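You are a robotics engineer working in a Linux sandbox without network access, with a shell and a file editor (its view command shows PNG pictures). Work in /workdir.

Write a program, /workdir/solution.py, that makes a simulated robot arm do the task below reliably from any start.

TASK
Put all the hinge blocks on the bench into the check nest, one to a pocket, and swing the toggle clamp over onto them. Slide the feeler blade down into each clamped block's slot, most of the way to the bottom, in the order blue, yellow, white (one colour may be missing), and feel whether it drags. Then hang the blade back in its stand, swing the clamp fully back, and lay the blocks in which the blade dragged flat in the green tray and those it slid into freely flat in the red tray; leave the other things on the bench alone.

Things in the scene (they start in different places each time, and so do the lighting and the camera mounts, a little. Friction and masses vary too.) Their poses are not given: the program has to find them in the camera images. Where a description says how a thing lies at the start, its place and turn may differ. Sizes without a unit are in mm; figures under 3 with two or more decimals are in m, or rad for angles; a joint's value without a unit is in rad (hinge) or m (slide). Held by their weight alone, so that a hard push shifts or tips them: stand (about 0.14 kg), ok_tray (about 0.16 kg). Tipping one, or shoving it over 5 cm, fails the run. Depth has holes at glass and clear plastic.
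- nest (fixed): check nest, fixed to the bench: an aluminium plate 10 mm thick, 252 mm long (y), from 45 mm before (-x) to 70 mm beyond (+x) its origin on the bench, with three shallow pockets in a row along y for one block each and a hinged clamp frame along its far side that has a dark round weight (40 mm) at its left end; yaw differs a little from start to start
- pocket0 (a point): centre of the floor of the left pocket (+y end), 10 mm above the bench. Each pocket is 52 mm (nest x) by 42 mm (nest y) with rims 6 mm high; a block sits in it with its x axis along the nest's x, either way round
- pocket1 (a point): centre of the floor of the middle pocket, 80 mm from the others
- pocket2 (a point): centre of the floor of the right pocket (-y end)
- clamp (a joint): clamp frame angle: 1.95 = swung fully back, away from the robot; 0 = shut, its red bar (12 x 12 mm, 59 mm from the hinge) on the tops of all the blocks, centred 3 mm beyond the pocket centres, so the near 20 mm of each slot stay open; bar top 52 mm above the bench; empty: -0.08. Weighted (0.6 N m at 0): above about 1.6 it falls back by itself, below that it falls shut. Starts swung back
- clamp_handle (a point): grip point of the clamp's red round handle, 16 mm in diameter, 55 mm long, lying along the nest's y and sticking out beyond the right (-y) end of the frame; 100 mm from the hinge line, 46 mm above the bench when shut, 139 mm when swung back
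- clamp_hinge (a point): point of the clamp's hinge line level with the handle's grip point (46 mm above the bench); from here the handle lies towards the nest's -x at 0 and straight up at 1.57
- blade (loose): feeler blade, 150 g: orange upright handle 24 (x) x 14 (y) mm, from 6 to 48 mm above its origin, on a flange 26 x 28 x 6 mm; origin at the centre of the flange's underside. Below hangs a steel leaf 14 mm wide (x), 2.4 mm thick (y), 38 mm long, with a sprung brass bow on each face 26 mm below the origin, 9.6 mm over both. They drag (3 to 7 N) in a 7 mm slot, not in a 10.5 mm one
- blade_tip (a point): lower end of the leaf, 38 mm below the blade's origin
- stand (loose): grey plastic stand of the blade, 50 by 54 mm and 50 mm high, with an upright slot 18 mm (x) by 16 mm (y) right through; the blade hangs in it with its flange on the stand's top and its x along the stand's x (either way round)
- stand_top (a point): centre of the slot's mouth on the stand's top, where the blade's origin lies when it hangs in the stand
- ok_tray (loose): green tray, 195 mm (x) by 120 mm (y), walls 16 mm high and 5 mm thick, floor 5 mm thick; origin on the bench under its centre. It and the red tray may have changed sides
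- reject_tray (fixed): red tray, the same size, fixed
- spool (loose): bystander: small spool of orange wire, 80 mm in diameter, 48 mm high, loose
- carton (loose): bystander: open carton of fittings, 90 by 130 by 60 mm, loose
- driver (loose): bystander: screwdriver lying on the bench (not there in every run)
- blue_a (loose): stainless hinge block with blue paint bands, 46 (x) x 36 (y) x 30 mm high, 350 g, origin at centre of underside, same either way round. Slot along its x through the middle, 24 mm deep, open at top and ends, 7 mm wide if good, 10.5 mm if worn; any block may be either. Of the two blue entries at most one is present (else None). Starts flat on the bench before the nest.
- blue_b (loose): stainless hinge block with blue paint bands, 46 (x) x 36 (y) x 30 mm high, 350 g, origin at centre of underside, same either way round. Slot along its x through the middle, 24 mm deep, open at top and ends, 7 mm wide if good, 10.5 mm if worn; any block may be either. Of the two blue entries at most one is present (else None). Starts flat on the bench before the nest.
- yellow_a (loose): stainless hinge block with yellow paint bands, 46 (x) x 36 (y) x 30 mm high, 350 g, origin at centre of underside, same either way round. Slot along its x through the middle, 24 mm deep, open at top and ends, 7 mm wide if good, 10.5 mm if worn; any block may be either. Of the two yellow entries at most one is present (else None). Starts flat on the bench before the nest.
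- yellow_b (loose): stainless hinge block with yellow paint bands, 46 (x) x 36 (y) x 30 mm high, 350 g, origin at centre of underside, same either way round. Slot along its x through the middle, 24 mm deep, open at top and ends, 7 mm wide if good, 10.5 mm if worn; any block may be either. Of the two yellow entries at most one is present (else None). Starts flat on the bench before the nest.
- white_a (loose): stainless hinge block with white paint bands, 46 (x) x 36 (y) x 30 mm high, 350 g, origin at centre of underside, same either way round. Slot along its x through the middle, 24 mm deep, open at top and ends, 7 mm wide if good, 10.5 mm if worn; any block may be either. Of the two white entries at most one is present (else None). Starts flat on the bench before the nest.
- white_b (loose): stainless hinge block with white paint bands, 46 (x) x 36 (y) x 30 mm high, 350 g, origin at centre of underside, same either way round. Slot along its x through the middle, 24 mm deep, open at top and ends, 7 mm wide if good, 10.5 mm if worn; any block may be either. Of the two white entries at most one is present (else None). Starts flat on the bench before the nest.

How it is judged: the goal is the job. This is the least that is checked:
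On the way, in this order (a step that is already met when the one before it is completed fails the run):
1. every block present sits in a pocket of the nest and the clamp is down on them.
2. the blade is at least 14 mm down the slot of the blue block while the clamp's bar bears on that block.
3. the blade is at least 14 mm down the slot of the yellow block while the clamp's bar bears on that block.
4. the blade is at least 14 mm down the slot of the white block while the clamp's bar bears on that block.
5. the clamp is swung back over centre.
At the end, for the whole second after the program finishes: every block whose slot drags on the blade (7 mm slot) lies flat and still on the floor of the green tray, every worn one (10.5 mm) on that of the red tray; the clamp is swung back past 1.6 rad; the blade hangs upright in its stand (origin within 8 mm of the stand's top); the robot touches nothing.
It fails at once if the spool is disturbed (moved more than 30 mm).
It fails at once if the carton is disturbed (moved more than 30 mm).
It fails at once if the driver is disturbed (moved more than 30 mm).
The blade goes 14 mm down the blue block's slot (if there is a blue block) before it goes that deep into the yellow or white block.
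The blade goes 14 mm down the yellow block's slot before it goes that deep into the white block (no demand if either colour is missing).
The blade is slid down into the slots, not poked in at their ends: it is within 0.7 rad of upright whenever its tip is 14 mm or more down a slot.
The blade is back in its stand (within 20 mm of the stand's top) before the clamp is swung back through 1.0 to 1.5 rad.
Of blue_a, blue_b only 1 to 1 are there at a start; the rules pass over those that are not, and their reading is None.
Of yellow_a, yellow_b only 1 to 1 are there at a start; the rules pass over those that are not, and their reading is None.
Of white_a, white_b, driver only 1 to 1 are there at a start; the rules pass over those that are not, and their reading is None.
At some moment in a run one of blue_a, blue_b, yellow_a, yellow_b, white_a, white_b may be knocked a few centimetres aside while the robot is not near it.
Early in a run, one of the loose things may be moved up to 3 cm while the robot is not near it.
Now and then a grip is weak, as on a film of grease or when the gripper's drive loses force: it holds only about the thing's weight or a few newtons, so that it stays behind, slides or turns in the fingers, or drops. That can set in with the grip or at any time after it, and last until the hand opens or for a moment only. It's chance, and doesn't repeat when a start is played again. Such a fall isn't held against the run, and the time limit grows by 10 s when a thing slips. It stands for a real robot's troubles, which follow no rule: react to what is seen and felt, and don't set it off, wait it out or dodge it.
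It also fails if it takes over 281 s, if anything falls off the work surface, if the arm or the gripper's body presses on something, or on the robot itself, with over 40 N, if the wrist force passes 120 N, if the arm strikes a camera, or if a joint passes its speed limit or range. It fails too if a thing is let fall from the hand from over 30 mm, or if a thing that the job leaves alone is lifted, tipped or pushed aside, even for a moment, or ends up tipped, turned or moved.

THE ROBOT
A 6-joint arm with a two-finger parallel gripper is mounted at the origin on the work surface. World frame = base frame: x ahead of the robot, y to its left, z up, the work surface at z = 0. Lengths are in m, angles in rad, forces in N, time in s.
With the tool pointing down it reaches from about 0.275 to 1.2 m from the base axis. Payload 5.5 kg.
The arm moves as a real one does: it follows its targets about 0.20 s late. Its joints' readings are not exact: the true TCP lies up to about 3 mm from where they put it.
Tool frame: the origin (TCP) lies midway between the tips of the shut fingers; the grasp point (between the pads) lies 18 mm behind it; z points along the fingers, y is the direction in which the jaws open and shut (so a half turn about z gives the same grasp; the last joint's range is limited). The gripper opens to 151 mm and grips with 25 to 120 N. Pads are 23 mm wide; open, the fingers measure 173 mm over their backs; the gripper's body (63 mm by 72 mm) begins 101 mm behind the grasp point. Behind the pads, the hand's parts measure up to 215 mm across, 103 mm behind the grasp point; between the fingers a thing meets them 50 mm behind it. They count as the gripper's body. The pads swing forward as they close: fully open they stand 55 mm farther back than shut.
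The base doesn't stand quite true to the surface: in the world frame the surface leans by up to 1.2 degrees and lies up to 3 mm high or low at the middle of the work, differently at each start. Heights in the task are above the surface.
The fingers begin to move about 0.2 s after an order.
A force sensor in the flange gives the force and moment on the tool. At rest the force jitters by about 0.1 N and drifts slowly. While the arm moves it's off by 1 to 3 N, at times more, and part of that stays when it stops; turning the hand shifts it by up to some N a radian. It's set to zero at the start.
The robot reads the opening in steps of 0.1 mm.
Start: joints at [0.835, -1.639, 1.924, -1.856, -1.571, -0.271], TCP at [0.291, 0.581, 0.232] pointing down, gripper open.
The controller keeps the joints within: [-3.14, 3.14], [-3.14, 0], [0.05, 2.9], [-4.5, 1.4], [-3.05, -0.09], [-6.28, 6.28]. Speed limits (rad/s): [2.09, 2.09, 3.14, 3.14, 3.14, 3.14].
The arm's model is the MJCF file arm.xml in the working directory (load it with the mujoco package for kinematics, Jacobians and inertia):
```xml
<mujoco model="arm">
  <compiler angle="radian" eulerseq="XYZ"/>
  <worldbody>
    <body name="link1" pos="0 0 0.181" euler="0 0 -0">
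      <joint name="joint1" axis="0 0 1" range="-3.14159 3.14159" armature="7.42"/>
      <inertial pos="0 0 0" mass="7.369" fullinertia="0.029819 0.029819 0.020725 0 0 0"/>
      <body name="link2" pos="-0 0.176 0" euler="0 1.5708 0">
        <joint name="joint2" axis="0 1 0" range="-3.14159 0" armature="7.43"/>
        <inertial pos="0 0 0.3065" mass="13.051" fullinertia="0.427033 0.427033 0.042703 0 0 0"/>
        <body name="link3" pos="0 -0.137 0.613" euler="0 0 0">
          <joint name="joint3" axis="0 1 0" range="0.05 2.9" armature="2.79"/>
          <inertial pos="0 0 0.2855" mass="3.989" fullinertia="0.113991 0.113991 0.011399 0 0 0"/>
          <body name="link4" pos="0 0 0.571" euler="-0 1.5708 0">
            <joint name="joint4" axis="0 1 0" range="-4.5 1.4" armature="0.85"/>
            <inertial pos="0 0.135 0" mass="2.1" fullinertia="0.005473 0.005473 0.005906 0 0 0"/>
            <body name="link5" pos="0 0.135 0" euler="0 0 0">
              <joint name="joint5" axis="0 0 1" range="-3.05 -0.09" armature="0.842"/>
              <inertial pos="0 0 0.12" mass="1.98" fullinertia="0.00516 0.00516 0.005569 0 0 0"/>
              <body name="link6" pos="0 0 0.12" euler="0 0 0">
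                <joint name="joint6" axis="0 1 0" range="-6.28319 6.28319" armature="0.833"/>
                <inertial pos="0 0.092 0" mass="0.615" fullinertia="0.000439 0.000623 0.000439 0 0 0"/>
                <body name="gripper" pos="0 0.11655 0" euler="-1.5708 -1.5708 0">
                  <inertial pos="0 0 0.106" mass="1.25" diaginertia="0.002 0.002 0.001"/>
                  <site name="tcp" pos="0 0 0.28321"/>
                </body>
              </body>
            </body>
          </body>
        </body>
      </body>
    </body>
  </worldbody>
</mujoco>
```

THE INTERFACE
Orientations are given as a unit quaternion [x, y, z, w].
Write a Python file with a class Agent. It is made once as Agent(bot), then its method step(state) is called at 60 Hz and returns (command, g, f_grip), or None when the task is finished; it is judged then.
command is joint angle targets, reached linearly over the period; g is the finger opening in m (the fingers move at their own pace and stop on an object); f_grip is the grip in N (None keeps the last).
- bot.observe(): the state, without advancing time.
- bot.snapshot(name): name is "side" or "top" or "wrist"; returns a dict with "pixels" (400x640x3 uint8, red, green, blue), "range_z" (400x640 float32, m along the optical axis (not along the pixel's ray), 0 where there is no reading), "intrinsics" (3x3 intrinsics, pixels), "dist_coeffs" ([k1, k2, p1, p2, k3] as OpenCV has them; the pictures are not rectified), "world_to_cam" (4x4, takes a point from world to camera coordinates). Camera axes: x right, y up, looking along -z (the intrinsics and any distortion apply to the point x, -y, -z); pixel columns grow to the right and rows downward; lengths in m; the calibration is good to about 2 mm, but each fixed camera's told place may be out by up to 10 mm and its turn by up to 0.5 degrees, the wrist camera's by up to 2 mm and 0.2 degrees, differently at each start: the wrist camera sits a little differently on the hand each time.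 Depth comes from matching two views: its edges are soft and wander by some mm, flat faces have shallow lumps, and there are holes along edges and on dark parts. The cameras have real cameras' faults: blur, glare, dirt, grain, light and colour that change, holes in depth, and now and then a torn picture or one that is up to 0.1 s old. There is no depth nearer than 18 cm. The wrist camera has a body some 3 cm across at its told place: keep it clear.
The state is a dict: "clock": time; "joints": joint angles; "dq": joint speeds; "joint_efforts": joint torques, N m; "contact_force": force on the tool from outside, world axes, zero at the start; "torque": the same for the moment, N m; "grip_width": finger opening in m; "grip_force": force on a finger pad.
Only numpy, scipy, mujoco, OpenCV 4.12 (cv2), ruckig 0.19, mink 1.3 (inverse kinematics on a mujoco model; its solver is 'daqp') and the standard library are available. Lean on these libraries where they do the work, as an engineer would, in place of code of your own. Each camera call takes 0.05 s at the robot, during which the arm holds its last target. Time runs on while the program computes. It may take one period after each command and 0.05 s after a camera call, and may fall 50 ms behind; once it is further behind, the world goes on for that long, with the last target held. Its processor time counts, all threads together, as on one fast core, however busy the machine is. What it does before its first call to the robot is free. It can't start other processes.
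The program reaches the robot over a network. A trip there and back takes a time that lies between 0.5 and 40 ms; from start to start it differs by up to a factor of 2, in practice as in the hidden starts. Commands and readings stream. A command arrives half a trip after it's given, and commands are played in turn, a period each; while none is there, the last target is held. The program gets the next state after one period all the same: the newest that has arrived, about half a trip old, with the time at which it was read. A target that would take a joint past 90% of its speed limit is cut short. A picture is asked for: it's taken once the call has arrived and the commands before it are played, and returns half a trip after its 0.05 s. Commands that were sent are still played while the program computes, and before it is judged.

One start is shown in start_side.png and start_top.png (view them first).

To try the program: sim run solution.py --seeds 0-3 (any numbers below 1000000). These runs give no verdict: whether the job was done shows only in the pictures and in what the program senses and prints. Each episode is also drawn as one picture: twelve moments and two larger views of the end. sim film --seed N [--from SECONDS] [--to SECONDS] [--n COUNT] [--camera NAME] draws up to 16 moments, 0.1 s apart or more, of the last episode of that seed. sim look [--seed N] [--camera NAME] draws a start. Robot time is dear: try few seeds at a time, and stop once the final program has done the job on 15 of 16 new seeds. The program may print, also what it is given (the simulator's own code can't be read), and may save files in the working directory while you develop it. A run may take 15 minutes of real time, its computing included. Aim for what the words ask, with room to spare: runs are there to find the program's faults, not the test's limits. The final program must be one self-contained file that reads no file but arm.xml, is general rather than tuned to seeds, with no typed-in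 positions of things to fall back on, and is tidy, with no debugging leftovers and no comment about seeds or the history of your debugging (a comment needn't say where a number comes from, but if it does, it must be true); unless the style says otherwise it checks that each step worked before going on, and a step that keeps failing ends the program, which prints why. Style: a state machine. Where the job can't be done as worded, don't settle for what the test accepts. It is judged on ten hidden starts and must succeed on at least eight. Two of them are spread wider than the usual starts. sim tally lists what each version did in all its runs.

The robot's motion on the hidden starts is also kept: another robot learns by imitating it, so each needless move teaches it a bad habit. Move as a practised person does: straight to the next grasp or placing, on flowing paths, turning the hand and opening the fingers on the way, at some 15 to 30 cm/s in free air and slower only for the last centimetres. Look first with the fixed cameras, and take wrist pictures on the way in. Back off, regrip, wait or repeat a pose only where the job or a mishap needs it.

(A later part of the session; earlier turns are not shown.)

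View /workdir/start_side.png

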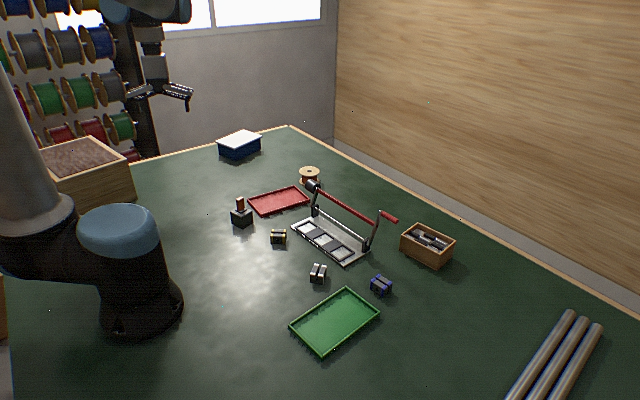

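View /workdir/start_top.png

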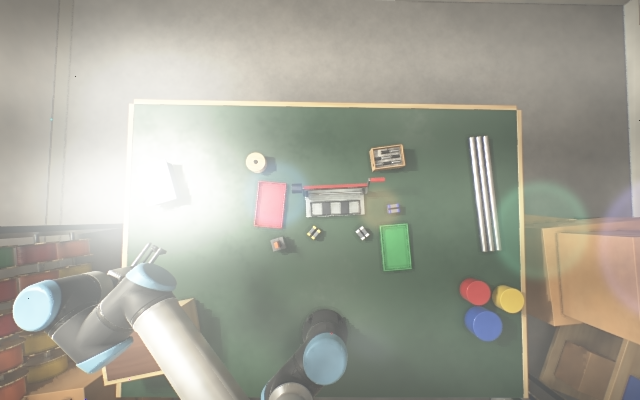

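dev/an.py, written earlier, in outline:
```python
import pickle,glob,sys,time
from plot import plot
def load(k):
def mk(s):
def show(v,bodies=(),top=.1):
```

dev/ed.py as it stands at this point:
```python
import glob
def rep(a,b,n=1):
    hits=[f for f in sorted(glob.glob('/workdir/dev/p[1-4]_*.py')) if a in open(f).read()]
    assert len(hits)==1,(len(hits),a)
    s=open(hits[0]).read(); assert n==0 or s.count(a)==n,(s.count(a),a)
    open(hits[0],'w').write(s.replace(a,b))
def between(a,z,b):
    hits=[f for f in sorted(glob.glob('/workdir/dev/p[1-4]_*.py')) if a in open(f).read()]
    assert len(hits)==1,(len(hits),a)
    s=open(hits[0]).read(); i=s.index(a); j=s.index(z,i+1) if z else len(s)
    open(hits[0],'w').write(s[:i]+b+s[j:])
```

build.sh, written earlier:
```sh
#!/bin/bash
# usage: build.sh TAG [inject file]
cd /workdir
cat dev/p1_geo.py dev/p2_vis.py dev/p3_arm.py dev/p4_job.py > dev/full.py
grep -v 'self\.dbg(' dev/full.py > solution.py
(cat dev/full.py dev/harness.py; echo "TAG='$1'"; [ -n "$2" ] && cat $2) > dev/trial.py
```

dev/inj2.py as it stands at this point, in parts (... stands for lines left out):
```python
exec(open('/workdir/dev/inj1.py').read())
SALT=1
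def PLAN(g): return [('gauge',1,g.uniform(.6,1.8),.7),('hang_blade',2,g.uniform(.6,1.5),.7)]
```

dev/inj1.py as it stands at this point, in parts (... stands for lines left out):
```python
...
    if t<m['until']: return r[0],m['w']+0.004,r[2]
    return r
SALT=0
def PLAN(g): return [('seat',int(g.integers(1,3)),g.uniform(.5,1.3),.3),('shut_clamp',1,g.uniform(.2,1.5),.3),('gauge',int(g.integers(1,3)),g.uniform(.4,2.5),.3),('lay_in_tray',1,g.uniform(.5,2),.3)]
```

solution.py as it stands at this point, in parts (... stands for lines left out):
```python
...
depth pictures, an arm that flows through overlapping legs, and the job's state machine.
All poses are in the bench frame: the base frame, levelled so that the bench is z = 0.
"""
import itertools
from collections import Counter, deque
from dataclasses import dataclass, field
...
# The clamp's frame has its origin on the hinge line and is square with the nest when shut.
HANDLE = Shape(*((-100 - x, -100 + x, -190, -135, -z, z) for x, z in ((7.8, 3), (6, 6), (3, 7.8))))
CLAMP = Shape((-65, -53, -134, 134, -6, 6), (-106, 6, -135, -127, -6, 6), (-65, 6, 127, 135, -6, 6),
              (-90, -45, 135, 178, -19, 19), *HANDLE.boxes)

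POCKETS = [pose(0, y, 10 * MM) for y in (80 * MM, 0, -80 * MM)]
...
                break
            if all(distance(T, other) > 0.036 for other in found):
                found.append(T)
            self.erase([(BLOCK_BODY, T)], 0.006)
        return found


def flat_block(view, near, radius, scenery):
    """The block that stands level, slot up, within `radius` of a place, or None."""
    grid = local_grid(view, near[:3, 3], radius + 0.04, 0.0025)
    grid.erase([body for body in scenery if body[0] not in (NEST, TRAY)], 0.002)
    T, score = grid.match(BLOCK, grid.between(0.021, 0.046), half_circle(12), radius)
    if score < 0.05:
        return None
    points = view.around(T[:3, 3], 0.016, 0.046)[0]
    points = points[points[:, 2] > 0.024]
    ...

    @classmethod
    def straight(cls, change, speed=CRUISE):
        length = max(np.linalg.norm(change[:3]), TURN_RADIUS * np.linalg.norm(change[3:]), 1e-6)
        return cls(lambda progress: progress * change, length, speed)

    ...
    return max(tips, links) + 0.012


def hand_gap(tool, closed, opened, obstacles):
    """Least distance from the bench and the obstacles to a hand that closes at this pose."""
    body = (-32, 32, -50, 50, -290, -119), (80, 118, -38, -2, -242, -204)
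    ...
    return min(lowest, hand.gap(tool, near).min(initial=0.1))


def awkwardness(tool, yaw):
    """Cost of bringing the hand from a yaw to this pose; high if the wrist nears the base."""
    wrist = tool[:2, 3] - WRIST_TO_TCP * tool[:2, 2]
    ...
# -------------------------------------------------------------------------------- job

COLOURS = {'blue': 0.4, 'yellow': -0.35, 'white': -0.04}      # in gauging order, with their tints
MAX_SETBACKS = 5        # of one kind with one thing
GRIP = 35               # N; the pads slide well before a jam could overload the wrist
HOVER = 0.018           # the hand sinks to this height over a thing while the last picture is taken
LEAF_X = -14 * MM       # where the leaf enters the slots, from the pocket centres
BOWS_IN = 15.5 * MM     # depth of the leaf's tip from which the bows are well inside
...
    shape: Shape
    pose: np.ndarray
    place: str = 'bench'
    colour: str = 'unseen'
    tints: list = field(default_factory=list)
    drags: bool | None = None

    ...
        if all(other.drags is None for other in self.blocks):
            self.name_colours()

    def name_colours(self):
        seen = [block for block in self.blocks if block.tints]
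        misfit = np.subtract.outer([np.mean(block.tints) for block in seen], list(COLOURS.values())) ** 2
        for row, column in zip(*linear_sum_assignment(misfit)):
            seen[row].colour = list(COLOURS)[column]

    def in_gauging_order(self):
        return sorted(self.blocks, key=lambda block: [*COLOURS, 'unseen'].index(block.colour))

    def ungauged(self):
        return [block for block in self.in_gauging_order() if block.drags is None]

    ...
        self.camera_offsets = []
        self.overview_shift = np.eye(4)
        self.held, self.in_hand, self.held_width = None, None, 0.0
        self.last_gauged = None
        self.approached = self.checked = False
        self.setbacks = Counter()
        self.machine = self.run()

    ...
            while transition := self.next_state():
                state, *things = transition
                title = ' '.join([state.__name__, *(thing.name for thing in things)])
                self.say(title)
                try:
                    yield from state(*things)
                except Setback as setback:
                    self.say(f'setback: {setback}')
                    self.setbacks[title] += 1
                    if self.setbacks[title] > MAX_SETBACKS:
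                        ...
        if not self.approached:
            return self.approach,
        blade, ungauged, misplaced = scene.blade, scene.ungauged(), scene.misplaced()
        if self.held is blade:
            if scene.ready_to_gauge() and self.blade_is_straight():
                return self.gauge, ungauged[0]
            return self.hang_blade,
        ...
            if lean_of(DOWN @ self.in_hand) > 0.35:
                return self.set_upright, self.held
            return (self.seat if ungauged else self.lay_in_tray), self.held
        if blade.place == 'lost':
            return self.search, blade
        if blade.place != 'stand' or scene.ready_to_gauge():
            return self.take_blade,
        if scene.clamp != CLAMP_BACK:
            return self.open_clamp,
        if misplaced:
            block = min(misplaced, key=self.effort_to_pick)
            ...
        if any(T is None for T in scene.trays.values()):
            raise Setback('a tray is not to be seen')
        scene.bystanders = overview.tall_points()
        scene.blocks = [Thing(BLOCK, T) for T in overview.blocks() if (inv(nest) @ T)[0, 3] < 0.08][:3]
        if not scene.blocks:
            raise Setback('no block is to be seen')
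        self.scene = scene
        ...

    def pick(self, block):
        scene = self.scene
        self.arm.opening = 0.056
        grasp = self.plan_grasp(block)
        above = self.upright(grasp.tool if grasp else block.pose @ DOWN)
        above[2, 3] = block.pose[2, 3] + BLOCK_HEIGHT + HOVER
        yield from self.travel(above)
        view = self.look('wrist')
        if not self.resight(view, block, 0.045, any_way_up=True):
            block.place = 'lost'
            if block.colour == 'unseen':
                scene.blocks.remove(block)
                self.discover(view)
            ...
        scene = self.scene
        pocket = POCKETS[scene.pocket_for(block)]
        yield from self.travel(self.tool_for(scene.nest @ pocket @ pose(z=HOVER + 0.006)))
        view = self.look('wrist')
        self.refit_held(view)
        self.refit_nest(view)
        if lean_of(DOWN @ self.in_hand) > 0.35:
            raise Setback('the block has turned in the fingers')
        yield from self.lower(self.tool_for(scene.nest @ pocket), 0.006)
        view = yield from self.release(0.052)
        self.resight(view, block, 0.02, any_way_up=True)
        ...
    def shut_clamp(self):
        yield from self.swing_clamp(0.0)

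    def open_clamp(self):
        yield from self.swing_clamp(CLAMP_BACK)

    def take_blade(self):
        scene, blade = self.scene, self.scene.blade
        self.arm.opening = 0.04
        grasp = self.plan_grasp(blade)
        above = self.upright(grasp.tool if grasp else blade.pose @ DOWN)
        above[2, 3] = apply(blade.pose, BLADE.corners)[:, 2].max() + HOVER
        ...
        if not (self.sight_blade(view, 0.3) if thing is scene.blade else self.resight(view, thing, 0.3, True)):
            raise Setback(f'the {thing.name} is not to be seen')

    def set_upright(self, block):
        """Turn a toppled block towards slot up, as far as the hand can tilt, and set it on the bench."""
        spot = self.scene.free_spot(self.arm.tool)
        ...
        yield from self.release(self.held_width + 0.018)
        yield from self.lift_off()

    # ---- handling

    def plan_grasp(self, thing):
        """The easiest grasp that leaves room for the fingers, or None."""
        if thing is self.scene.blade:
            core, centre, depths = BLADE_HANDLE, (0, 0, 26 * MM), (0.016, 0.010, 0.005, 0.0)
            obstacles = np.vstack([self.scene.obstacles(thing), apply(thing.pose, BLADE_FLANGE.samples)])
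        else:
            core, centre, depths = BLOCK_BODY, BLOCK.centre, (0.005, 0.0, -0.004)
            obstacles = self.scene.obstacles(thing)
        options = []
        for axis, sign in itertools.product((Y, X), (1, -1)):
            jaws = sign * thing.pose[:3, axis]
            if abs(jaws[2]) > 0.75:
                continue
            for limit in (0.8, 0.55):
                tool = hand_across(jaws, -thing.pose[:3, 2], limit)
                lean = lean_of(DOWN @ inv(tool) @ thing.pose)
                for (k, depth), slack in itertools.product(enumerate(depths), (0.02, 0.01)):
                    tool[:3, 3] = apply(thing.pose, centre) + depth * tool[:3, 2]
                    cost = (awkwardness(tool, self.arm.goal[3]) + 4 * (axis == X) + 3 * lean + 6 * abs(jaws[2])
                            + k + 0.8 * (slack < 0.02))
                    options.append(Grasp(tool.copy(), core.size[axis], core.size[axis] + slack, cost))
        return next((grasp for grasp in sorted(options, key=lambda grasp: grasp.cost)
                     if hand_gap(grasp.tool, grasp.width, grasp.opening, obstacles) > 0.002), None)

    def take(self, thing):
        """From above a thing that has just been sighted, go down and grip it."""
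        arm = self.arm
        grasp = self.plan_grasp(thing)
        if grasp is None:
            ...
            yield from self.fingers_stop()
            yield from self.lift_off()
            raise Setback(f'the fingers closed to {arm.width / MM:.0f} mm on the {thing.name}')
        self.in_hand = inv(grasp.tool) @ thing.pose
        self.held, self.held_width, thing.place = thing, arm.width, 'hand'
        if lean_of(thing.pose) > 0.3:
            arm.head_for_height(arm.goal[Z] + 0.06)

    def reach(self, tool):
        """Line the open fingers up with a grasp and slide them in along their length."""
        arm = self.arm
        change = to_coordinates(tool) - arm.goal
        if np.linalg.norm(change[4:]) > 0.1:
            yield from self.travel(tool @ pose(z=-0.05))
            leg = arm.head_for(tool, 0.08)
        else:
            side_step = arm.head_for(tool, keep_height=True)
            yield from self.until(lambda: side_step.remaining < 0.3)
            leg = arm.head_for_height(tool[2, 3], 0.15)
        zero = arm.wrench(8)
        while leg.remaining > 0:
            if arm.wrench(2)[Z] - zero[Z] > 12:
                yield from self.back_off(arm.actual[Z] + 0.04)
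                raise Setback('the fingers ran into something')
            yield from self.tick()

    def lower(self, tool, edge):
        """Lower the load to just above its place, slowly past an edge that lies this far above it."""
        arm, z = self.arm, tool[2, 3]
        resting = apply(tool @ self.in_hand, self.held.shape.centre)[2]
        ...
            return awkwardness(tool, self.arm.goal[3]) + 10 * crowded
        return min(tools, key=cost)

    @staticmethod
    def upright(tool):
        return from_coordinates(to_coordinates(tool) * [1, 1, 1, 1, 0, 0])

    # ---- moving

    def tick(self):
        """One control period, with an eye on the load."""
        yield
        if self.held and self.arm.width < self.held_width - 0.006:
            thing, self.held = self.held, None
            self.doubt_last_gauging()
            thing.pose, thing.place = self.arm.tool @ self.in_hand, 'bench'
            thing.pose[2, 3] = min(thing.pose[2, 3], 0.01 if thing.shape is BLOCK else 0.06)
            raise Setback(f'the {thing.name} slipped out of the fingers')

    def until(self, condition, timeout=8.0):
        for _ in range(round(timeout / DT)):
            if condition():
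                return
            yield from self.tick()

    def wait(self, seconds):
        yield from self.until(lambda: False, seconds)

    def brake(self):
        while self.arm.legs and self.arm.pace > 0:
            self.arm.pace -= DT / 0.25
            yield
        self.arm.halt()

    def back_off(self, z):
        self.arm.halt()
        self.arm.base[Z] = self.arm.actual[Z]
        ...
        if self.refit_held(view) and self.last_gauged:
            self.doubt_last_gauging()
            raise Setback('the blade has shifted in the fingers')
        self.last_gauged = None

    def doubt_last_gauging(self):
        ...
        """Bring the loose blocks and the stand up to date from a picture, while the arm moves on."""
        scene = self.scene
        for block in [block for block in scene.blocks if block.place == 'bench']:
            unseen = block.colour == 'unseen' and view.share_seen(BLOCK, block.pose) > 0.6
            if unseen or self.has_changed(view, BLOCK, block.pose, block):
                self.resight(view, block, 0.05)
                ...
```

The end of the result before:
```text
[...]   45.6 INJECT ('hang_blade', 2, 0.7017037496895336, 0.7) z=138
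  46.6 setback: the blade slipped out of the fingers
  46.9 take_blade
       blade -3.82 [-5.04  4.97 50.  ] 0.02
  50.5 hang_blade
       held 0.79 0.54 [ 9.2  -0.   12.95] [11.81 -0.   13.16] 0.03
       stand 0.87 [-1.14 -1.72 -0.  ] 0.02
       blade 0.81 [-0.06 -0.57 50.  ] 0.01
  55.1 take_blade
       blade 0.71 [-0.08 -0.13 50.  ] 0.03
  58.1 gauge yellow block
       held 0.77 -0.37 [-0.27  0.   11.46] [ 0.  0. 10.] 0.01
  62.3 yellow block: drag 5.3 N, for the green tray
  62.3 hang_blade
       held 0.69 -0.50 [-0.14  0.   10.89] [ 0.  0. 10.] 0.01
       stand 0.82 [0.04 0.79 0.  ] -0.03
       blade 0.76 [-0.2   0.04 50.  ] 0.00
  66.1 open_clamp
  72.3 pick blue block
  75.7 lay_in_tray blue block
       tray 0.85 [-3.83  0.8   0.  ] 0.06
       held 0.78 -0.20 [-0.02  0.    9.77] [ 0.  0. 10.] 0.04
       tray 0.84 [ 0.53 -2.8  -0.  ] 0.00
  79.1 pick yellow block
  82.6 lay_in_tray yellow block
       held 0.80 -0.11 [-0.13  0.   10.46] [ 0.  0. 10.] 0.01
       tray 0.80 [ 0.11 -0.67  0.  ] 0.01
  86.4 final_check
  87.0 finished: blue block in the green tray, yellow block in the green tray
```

```bash
cd /workdir; export OPENBLAS_NUM_THREADS=1; python dev/an.py e_3169 l | tail -8; python dev/an.py e_3169 s 13 14 15 16; python dev/an.py e_9957 l | sed -n 14,18p; sim film --seed 6 --from 25 --to 34.5 --n 12
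```

View /workdir/pics/a.png

View /workdir/pics/film_25_10.png

```text
11 wrist 18.1 shut_clamp
12 wrist 21.0 take_blade
13 wrist 24.9 take_blade
14 wrist 27.6 take_blade
15 wrist 28.6 take_blade
16 wrist 33.0 take_blade
17 wrist 37.4 take_blade
18 wrist 38.3 take_blade
13 wrist 26.6 take_blade
14 wrist 31.8 hang_blade
15 wrist 33.7 hang_blade
16 wrist 36.1 take_blade
17 wrist 39.7 gauge blue block
picture: /workdir/pics/part_1_6.png
```

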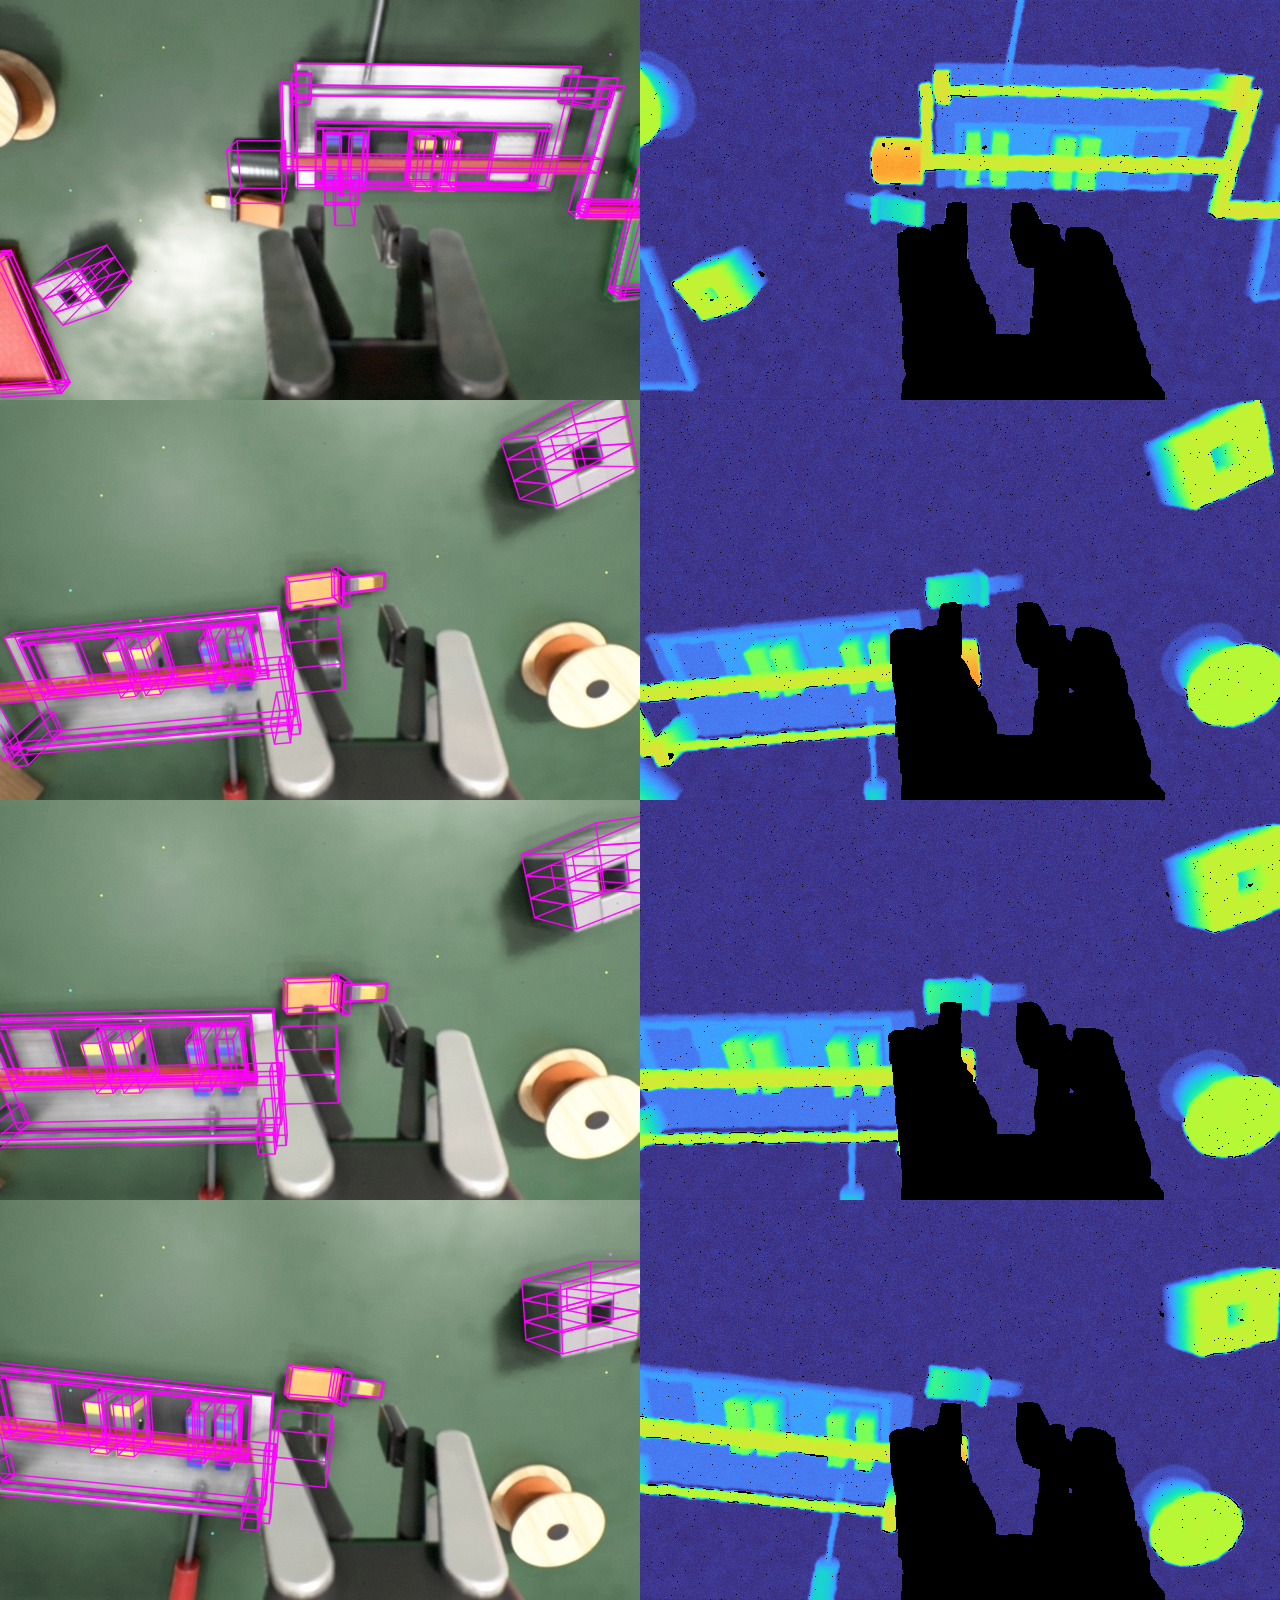

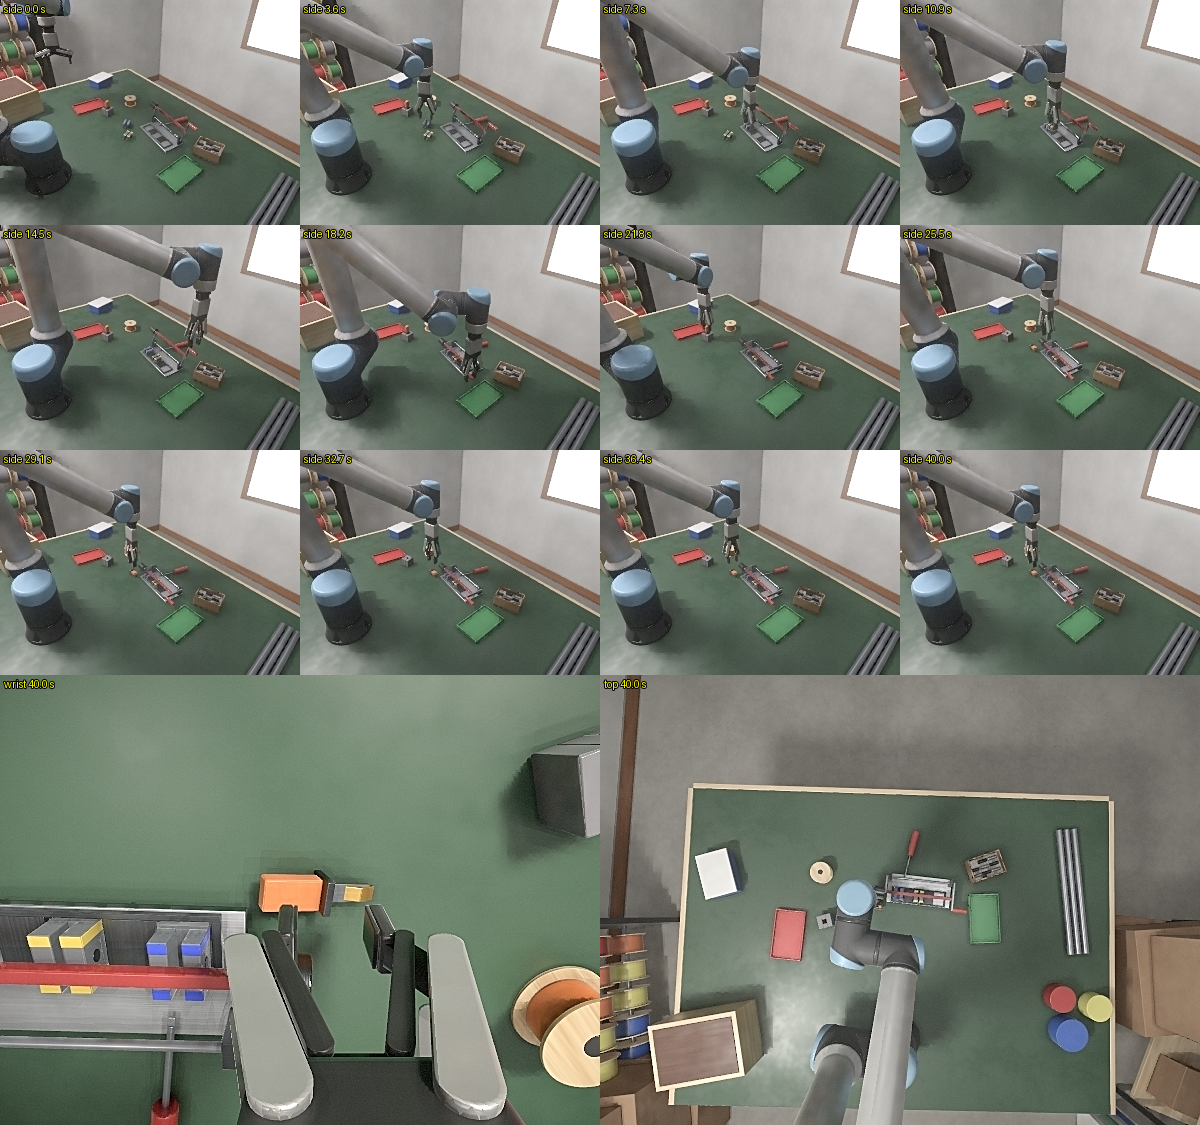

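```bash
cd /workdir; export OPENBLAS_NUM_THREADS=1; cat > dev/t6.py <<'E'
from an import *
import os
def fm(T): return '(%.0f %.0f %.0f)'%(T[0,3]*1e3,T[1,3]*1e3,np.degrees(wrap(yaw_of(T),np.pi)))
for f in sorted(glob.glob('data/[cde]_*.pk')):
    sh=load(os.path.basename(f)[:-3])[0]
    vs=[mk(s) for s in sh[1:3]];o=Overview(vs)
    nest=o.nest();o.erase(nest_bodies(nest,1.95),.012);st=o.stand();o.erase([(STAND,st)],.006)
    Bs=[T for T in o.blocks() if (inv(nest) @ T)[0, 3] < 0.08]
    truth=[T for s in sh[4:14] for b,T in s['bodies'] if b==BLOCK.boxes and T[2,3]<.002 and abs(wrap(yaw_of(T),np.pi/4))>1e-4]
    out=''
    for B in Bs:
        c=[T for T in truth if distance(T,B)<.035]
        t=time.process_time();r=[]
        for v in vs:
            p=Patch(v,BLOCK,B,nest_bodies(nest,1.95),margin=.03)
            P=p.fit(B,(X,Y),(2,2,1));G=[p.fit(P@pose(yaw=a),(X,Y),(1,)) for a in half_circle(12)]
            r.append([np.sum(p.error(g)**2) for g in G])
        r=np.array(r);r/=r.min(1,keepdims=True)
        e=lambda k:np.degrees(wrap(yaw_of(G[k])-yaw_of(c[-1]),np.pi)) if c else np.nan
        out+=' | %s err %4.0f %4.0f %4.0f t%.2f tint %s'%(fm(B),e(r[0].argmin()),e(r[1].argmin()),e(r.sum(0).argmin()),time.process_time()-t,block_tint(vs[1],P))
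    print(f[5:11],out)
E
python dev/t6.py
```

```text
c_2808  | (426 -142 -90) err   -2   -2   -2 t0.09 tint -0.22658395042995697 | (474 -10 -90) err   -7   -7   -7 t0.06 tint -0.2256842271792438 | (534 -160 -90) err    9   -6    9 t0.06 tint 0.28587560901007186
c_2900  | (394 145 -45) err    3    3    3 t0.05 tint None | (468 -40 -90) err    6    6    6 t0.05 tint -0.3855769230769231 | (456 68 -90) err    4  -11    4 t0.05 tint 0.1870366206683342
c_9068  | (480 -178 -90) err   -8    7    7 t0.05 tint -0.17695895522388058 | (513 -16 45) err   -8    7    7 t0.06 tint 0.3248089559758991
d_4590  | (420 -286 -90) err  nan  nan  nan t0.06 tint -0.2669504266988544 | (491 149 -45) err   -5   10   10 t0.05 tint 0.4149718957588145 | (528 -124 -90) err  nan  nan  nan t0.05 tint -0.08705214845867515
d_7780  | (449 22 -45) err    6    6    6 t0.05 tint None | (466 -71 -45) err   -3   -3   -3 t0.05 tint -0.16437289290095383 | (576 134 -90) err   -8   -8   -8 t0.05 tint -0.06831952914893166
d_8879  | (415 64 -45) err   -1  -16   -1 t0.05 tint -0.34774340770791073 | (415 -165 -45) err  nan  nan  nan t0.05 tint 0.2121253046673215
d_9957  | (528 -286 -90) err  nan  nan  nan t0.06 tint 0.3526742788461538 | (450 -46 -90) err   -3   -3   -3 t0.05 tint None
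e_1826  | (420 50 -90) err   -5   -5   -5 t0.05 tint -0.31059011989039276 | (470 -245 -45) err  nan  nan  nan t0.06 tint 0.1439042948383733
e_3169  | (483 115 -45) err    5    5    5 t0.05 tint None | (426 14 -90) err    5    5    5 t0.05 tint -0.06675721936856921
e_7331  | (500 132 -45) err    6    6    6 t0.05 tint -0.3392186118479222 | (453 -135 -45) err   -0   -0   -0 t0.05 tint None | (498 38 -90) err    1  -74    1 t0.05 tint None
e_9957  | (528 -286 -90) err  nan  nan  nan t0.10 tint 0.3526742788461538 | (450 -46 -90) err   -2   -2   -2 t0.09 tint None
```

```bash
cd /workdir/dev; python - <<'E'
from ed import *
rep("(-90, -45, 135, 178, -19, 19)","(-79, -39, 135, 174, -20, 20)")
rep('''            self.erase([(BLOCK_BODY, T)], 0.006)
        return found
''','''            self.erase([(BLOCK_BODY, T)], 0.006)
        return found

    def block_details(self, T, scenery):
        """The pose of a block, turned to suit its slot, and the tint of its bands."""
        top, side = (Patch(view, BLOCK, T, scenery, margin=0.03) for view in self.views)
        T = top.fit(T, (X, Y), (2, 2, 1))
        T = min((top.fit(T @ pose(yaw=yaw), (X, Y), (1,)) for yaw in half_circle(12)),
                key=lambda guess: np.sum(top.error(guess) ** 2))
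        return T, block_tint(self.views[1], side.fit(T, (X, Y), (3, 2, 2, 1))) or 0.0
''')
rep('''        scene.blocks = [Thing(BLOCK, T) for T in overview.blocks() if (inv(nest) @ T)[0, 3] < 0.08][:3]
''','''        for rough in [T for T in overview.blocks() if (inv(nest) @ T)[0, 3] < 0.08][:3]:
            T, tint = overview.block_details(rough, scene.bodies())
            scene.blocks.append(Thing(BLOCK, T, rough_tint=tint))
        scene.name_colours()
''')
rep("    colour: str = 'unseen'\n    tints: list = field(default_factory=list)","    colour: str = ''\n    rough_tint: float = 0.0\n    tints: list = field(default_factory=list)     # from wrist pictures")
between("    def name_colours(","    def ungauged(",'''    def name_colours(self):
        tints = [np.mean(block.tints or [block.rough_tint]) for block in self.blocks]
        misfit = np.subtract.outer(tints, list(COLOURS.values())) ** 2
        for row, column in zip(*linear_sum_assignment(misfit)):
            self.blocks[row].colour = list(COLOURS)[column]

    def in_gauging_order(self):
        return sorted(self.blocks, key=lambda block: list(COLOURS).index(block.colour))

''')
rep("if block.colour == 'unseen':","if not block.tints:")
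rep("unseen = block.colour == 'unseen' and","unseen = not block.tints and")
# hover
between("        self.arm.opening = 0.056\n","        view = self.look('wrist')","        yield from self.hover_over(block, 0.056)\n")
between("        self.arm.opening = 0.04\n        grasp","        view = self.look('wrist')","        yield from self.hover_over(blade, 0.04)\n")
rep('''    def take(self, thing):''','''    def hover_over(self, thing, opening):
        """Bring the open hand over a thing, pointing down and turned for the grasp."""
        self.arm.opening = opening
        grasp = self.plan_grasp(thing)
        tool = grasp.tool if grasp else pose(*apply(thing.pose, thing.shape.centre), self.arm.goal[3]) @ DOWN
        height = apply(thing.pose, thing.shape.corners)[:, 2].max() + HOVER
        above = pose(*tool[:2, 3], height, to_coordinates(tool)[3]) @ DOWN
        obstacles = self.scene.obstacles(thing)
        while hand_gap(above, opening, opening, obstacles) < 0.008:
            above[2, 3] += 0.01
        yield from self.travel(above)

    def take(self, thing):''')
between("    @staticmethod\n    def upright","    # ---- moving","")
between("    def plan_grasp(","    def hover_over",'''    def plan_grasp(self, thing):
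        """The easiest grasp that leaves room for the fingers, or None."""
        obstacles = self.scene.obstacles(thing)
        if thing.shape is BLADE:
            depths = (0.016, 0.010, 0.005, 0.0, -0.005)
            sites = [(Y, 14, 26, 0), (X, 24, 26, 4), (Y, 14, 38, 2), (X, 24, 38, 5), (Z, 48, 24, 8)]
            flange = apply(thing.pose, BLADE_FLANGE.samples)
        else:
            depths = (0.005, 0.0, -0.004)
            sites = [(Y, 36, 15, 0), (X, 46, 15, 4), (Z, 30, 15, 8)]
            flange = np.zeros((0, 3))
        options = []
        # A site is the axis of the jaws, the width and the height on the thing in mm, and a cost.
        for (axis, width, height, cost), sign, limit in itertools.product(sites, (1, -1), (0.8, 0.55, 0.0)):
            jaws = sign * thing.pose[:3, axis]
            if abs(jaws[2]) > 0.75:
                continue
            tool = hand_across(jaws, -thing.pose[:3, 2], limit * (axis != Z))
            tool[:3, 3] = apply(thing.pose, (0, 0, height * MM))
            cost += awkwardness(tool, self.arm.goal[3]) + 6 * lean_of(DOWN @ inv(tool) @ thing.pose) + 6 * abs(jaws[2])
            for (k, depth), slack in itertools.product(enumerate(depths), (20, 10)):
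                grasp = Grasp(tool @ pose(z=depth), width * MM, (width + slack) * MM, cost + k + 0.8 * (slack < 20))
                options.append((grasp, obstacles if axis == Z else np.vstack([obstacles, flange])))
        return next((grasp for grasp, around in sorted(options, key=lambda option: option[0].cost)
                     if hand_gap(grasp.tool, grasp.width, grasp.opening, around) > 0.002), None)

''')
between("def hand_gap(","def awkwardness",'''@functools.cache
def hand_shape(closed, opened):
    body, camera = (-32, 32, -50, 50, -290, -119), (80, 118, -38, -2, -242, -204)
    return Shape(*hand_boxes(opened), *hand_boxes(closed + 0.001), body, camera)


def hand_gap(tool, closed, opened, obstacles):
    """Least distance from the bench and the obstacles to a hand that closes at this pose."""
    tips = [(x, y * (opened / 2 + 0.011), -setback(closed)) for x in (-0.012, 0.012) for y in (-1, 1)]
    above_bench = apply(tool, tips)[:, 2].min() - 0.001
    if above_bench < 0.002:
        return above_bench
    near = obstacles[np.linalg.norm(obstacles - tool[:3, 3], axis=1) < 0.12 + 0.6 * (1 + tool[2, 2])]
    return hand_shape(closed, opened).gap(tool, near).min(initial=above_bench)


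''')
rep("import itertools","import functools\nimport itertools")
between("    def set_upright(","    # ---- handling",'''    def set_down(self, thing):
        """Set an awkwardly held thing on clear bench, as nearly upright as the hand can turn it."""
        tool = self.arm.tool
        held = tool @ self.in_hand
        faces = [turn(swing(sign * held[:3, axis], UP)) for axis in (X, Y, Z) for sign in (1, -1)]
        within_reach = [R for R in faces if lean_of(R @ tool @ DOWN) < MAX_TILT]
        rest = min(within_reach, key=lambda R: lean_of(R @ held) + 0.1 * lean_of(R @ tool @ DOWN)) @ held
        rest[:3, 3] -= [*apply(rest, thing.shape.centre)[:2], apply(rest, thing.shape.corners)[:, 2].min()]
        spot = self.scene.free_spot(tool)
        tool = self.easiest([spot @ pose(yaw=k * np.pi / 4) @ rest @ inv(self.in_hand) for k in range(8)])
        tool[2, 3] += max(0.0, 0.002 - hand_gap(tool, self.held_width, self.held_width + 0.018, np.zeros((0, 3))))
        yield from self.travel(pose(z=HOVER) @ tool)
        yield from self.lower(tool, 0.004)
        yield from self.release(self.held_width + 0.018)
        yield from self.lift_off()

''')
between("        if self.held is blade:\n            if scene","        if blade.place == 'lost'",'''        if self.held and lean_of(DOWN @ self.in_hand) > (MAX_TILT if self.held is blade else 0.35):
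            return self.set_down, self.held
        if self.held is blade:
            if scene.ready_to_gauge() and self.blade_is_straight():
                return self.gauge, ungauged[0]
            return self.hang_blade,
        if self.held:
            return (self.seat if ungauged else self.lay_in_tray), self.held
''')
rep("HOVER = 0.018 ","MAX_TILT = 1.15         # of the hand from pointing down\nHOVER = 0.018 ")
rep("MAX_SETBACKS = 5        # of one kind with one thing","MAX_SETBACKS = 5        # in one state with one thing\nMAX_VISITS = 10         # to one state with one thing")
rep('''                self.say(title)
''','''                self.say(title)
                self.visits[title] += 1
                if self.visits[title] > MAX_VISITS:
                    raise Abort(f'{title} keeps coming round without getting anywhere')
''')
rep("self.setbacks = Counter()","self.visits, self.setbacks = Counter(), Counter()")
between("    def reach(self","    def lower(",'''    def reach(self, tool):
        """Line the open fingers up with a grasp and slide them in along their length."""
        arm = self.arm
        if lean_of(tool @ DOWN) > 0.1:
            yield from self.travel(tool @ pose(z=-0.04))
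            arm.head_for(tool @ pose(z=-0.008), 0.08)
            yield from self.until(lambda: arm.remaining < 0.15)
            arm.head_for(tool, 0.015)
        else:
            side_step = arm.head_for(tool, keep_height=True)
            yield from self.until(lambda: side_step.remaining < 0.3)
            arm.head_for_height(tool[2, 3], 0.15)
        zero = arm.wrench(8)
        while arm.legs:
            if arm.wrench(2)[Z] - zero[Z] > 12:
                yield from self.back_off(arm.actual[Z] + 0.04)
                raise Setback('the fingers ran into something')
            yield from self.tick()

''')
between("    def tick(self):","    def until(",'''    def tick(self):
        """One control period, with an eye on the load."""
        yield
        arm, thing = self.arm, self.held
        if thing is None:
            return
        self.squeezes.append(arm.state['grip_force'])
        lost = arm.width < self.held_width - 0.004
        faltering = self.squeezes[-1] < 0.6 * max(self.squeezes)
        lead = arm.now[:3] - arm.actual[:3]
        sinking = lead[Z] < -0.002 and np.hypot(*lead[:2]) < 0.015
        if sinking and (lost or faltering):
            # The fingers would come down on top of a load that falls out of them.
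            arm.halt()
            arm.base[Z] = arm.actual[Z] - 0.6 * lead[Z]
        if lost:
            self.held = None
            self.doubt_last_gauging()
            thing.pose, thing.place = arm.tool @ self.in_hand, 'bench'
            thing.pose[2, 3] = min(thing.pose[2, 3], 0.01 if thing.shape is BLOCK else 0.06)
            raise Setback(f'the {thing.name} slipped out of the fingers')
        if sinking and faltering:
            self.squeezes.clear()
            raise Setback(f'the grip on the {thing.name} is giving way')

''')
rep("        self.last_gauged = None\n        self.approached","        self.squeezes = deque(maxlen=20)\n        self.last_gauged = None\n        self.approached")
rep("        self.in_hand = inv(grasp.tool) @ thing.pose\n","        self.in_hand = inv(grasp.tool) @ thing.pose\n        self.squeezes.clear()\n")
rep("TURN_RADIUS * np.linalg.norm(change[3:])","TURN_RADIUS * np.linalg.norm(change[3:] * [1, 2, 2])")
rep("""            raise Setback('the block has turned in the fingers')
        yield from self.lower(self.tool_for(scene.nest""","""            raise Setback('the block has turned in the fingers')
        yield from self.lower(self.tool_for(scene.nest""")
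E
cd ..; cat > dev/inj2.py <<'E'
exec(open('/workdir/dev/inj1.py').read())
SALT=1
def PLAN(g): return [('gauge',1,g.uniform(.6,1.8),.5),('hang_blade',2,g.uniform(.6,1.5),.5),('lay_in_tray',1,g.uniform(.6,2.2),.25),('open_clamp',1,g.uniform(.2,1.),.3)]
E
dev/build.sh f dev/inj2.py; sim run dev/trial.py --seeds 8,10,11,12 | grep -v '^ *[0-9.]* s '; tail -n 200 data/f_*.txt | grep -v 'plane\|lower\|seated\|handle \|  tray\|  held'
```

```text
seed 8: ran (89.03 s, 0.8 s of it while the program computed)
  peaks (forces smoothed over 0.04 s; joint_speed as a share of its limit): {'wrist_N': 20.5, 'joint_speed': 0.64}
  printed:
    [('gauge', 1, 0.6541309295056357, 0.5), ('hang_blade', 2, 1.36494202815688, 0.5), ('lay_in_tray', 1, 1.3872805454140809, 0.25), ('open_clamp', 1, 0.2312458059697307, 0.3)]
    log f_1826
seed 10: ran (32.36 s, 2.18 s of it while the program computed)
  peaks (forces smoothed over 0.04 s; joint_speed as a share of its limit): {'wrist_N': 22.26, 'joint_speed': 0.65}
  printed:
    [('gauge', 1, 0.9869967392109643, 0.5), ('hang_blade', 2, 1.4951581830464187, 0.5), ('lay_in_tray', 1, 0.994308221872922, 0.25), ('open_clamp', 1, 0.6004732549555942, 0.3)]
    log f_3169
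seed 11: ran (105.02 s, 1.45 s of it while the program computed)
  peaks (forces smoothed over 0.04 s; joint_speed as a share of its limit): {'wrist_N': 22.22, 'joint_speed': 0.71}
  printed:
    [('gauge', 1, 1.2394960008570948, 0.5), ('hang_blade', 2, 0.8374072119197011, 0.5), ('lay_in_tray', 1, 0.7409496025867343, 0.25), ('open_clamp', 1, 0.925743948196948, 0.3)]
    log f_7654
seed 12: stopped at 72.36 s: the force at the wrist passed 120 N (72.36 s, 0.46 s of it while the program computed)
  peaks (forces smoothed over 0.04 s; joint_speed as a share of its limit): {'wrist_N': 126.21, 'joint_speed': 0.76}
  printed:
    [('gauge', 1, 1.288323271445885, 0.5), ('hang_blade', 2, 1.3525503495671871, 0.5), ('lay_in_tray', 1, 1.9345419885552269, 0.25), ('open_clamp', 1, 0.24269253072030594, 0.3)]
    log f_6273
seed 8 drawn, picture: /workdir/pics/film_29_8.png
seed 10 drawn, picture: /workdir/pics/film_29_10.png
seed 11 drawn, picture: /workdir/pics/film_29_11.png
seed 12 drawn, picture: /workdir/pics/film_29_12.png
4 run
==> data/f_1826.txt <==
   0.0 survey
   0.5 approach
   2.6 pick yellow block
   5.2 seat yellow block
   8.3 pick blue block
  11.4 seat blue block
  14.3 shut_clamp
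  19.8 take_blade
       blade 0.79 [-0.03 -0.15 50.  ] -0.03
  23.4 gauge blue block
  24.1 INJECT ('gauge', 1, 0.6541309295056357, 0.5) z=113
  24.9 setback: the blade slipped out of the fingers
  25.2 take_blade
  29.6 hang_blade
       stand 0.75 [-0.03  1.84  0.  ] -0.01
       blade 0.83 [-0.42  0.01 50.  ] 0.03
  34.9 take_blade
       blade 0.79 [-0.12  0.25 50.  ] 0.02
  38.2 gauge blue block
  42.1 blue block: drag 0.1 N, for the red tray
  42.1 gauge yellow block
  45.4 yellow block: drag 5.0 N, for the green tray
  45.4 hang_blade
  46.7 INJECT ('hang_blade', 2, 1.36494202815688, 0.5) z=141
       stand 0.84 [-0.17 -0.28  0.  ] 0.00
  47.1 setback: the grip on the blade is giving way
  47.1 hang_blade
       stand 0.79 [-0.05  0.09  0.  ] -0.00
  47.5 setback: the blade slipped out of the fingers
  47.5 take_blade
       blade 0.80 [-0.17  0.03 50.  ] 0.04
  48.1 open_clamp
  51.5 INJECT ('open_clamp', 1, 0.2312458059697307, 0.3) z=23
  54.3 open_clamp
  58.7 pick blue block
  62.1 lay_in_tray blue block
  63.5 INJECT ('lay_in_tray', 1, 1.3872805454140809, 0.25) z=74
  64.1 setback: the blue block slipped out of the fingers
  64.4 pick blue block
  69.1 set_down blue block
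  73.9 pick blue block
  77.1 lay_in_tray blue block
  79.8 pick yellow block
  83.4 lay_in_tray yellow block
  86.8 final_check
  87.5 finished: yellow block in the green tray, blue block in the red tray
==> data/f_3169.txt <==
   0.0 survey
   0.4 approach
       blade 0.81 [ 0.16 -0.21 50.  ] -0.02
   2.3 pick blue block
   4.5 seat blue block
   7.2 pick yellow block
   9.8 seat yellow block
  12.6 shut_clamp
  18.1 take_blade
       blade 0.80 [-0.02  0.13 50.  ] 0.00
  22.3 gauge blue block
  23.3 INJECT ('gauge', 1, 0.9869967392109643, 0.5) z=135
  24.1 setback: the blade slipped out of the fingers
  24.4 take_blade
  25.1 setback: the blade is not where it was
  25.6 search blade
       blade -8.07 [ 0.12 -0.09 50.  ] 0.19
  26.5 take_blade
  27.8 setback: there is no room for the fingers round the blade
  28.4 take_blade
  28.6 setback: there is no room for the fingers round the blade
  29.1 take_blade
  29.2 setback: there is no room for the fingers round the blade
  29.7 take_blade
  29.9 setback: there is no room for the fingers round the blade
  30.3 take_blade
  30.5 setback: there is no room for the fingers round the blade
  30.5 giving up: take_blade keeps failing: there is no room for the fingers round the blade
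==> data/f_6273.txt <==
   0.0 survey
   0.4 approach
       blade 0.80 [-0.18  0.21 50.  ] -0.01
   2.8 pick white block
   5.0 seat white block
   8.4 pick yellow block
  11.9 seat yellow block
  15.7 pick blue block
  19.1 seat blue block
  22.3 shut_clamp
  27.7 take_blade
       blade 0.75 [-0.17 -0.18 50.  ] 0.03
  31.0 gauge blue block
  32.3 INJECT ('gauge', 1, 1.288323271445885, 0.5) z=132
  32.6 setback: the grip on the blade is giving way
  32.6 gauge blue block
  32.8 setback: the grip on the blade is giving way
  32.8 gauge blue block
  33.2 setback: the blade slipped out of the fingers
  33.2 take_blade
  34.8 gauge blue block
  37.4 blue block: drag 4.7 N, for the green tray
  37.4 gauge yellow block
  40.6 yellow block: drag 0.2 N, for the red tray
  40.6 gauge white block
  43.9 white block: drag 4.9 N, for the green tray
  43.9 hang_blade
       stand 0.82 [-0.45  0.3   0.  ] -0.01
       blade 0.82 [ 0.18  0.22 50.  ] 0.04
  47.0 open_clamp
  50.2 INJECT ('open_clamp', 1, 0.24269253072030594, 0.3) z=23
  53.0 open_clamp
  57.4 pick blue block
  60.8 lay_in_tray blue block
  62.8 INJECT ('lay_in_tray', 1, 1.9345419885552269, 0.25) z=128
  63.0 setback: the grip on the blue block is giving way
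  63.0 lay_in_tray blue block
  63.3 setback: the grip on the blue block is giving way
  63.3 lay_in_tray blue block
  63.4 setback: the blue block slipped out of the fingers
  63.6 pick blue block
  64.2 setback: the blue block is not where it was
  64.4 search blue block
  65.3 setback: the blue block is not to be seen
  65.8 search blue block
  66.8 pick white block
  69.5 lay_in_tray white block
==> data/f_7654.txt <==
   0.0 survey
   0.4 approach
       blade 0.73 [-0.06 -0.39 50.  ] -0.02
   2.3 pick white block
   4.6 seat white block
   8.0 pick yellow block
  10.8 seat yellow block
  13.7 pick blue block
  16.5 seat blue block
  19.4 shut_clamp
  24.9 take_blade
       blade 0.78 [-0.26 -0.52 50.  ] 0.01
  28.4 gauge blue block
  29.1 setback: the blade slipped out of the fingers
  29.3 take_blade
       blade 0.76 [-0.24  0.02 50.  ] 0.03
  31.2 gauge blue block
  35.3 blue block: drag -0.1 N, for the red tray
  35.3 gauge yellow block
  38.5 yellow block: drag 0.1 N, for the red tray
  38.5 gauge white block
  41.8 white block: drag 5.0 N, for the green tray
  41.8 hang_blade
       stand 0.79 [-0.42  0.07  0.  ] -0.06
       blade 0.77 [-0.22  0.06 50.  ] 0.03
  45.2 open_clamp
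  49.6 INJECT ('open_clamp', 1, 0.925743948196948, 0.3) z=79
  51.1 pick blue block
  54.5 lay_in_tray blue block
  55.3 INJECT ('lay_in_tray', 1, 0.7409496025867343, 0.25) z=99
  55.9 setback: the blue block slipped out of the fingers
  56.1 pick white block
  59.1 lay_in_tray white block
  63.1 pick yellow block
  67.1 lay_in_tray yellow block
  71.1 pick blue block
  73.7 setback: the blue block is not where it was
  74.1 search blue block
  75.0 pick blue block
  79.6 set_down blue block
  80.1 setback: the blue block slipped out of the fingers
  80.4 pick blue block
  82.8 set_down blue block
  84.8 pick blue block
  86.7 set_down blue block
  88.8 pick blue block
  90.6 set_down blue block
  92.4 pick blue block
  94.2 set_down blue block
  96.0 pick blue block
  97.8 set_down blue block
  99.5 pick blue block
 101.4 set_down blue block
 103.1 pick blue block
 103.1 giving up: pick blue block keeps coming round without getting anywhere
```

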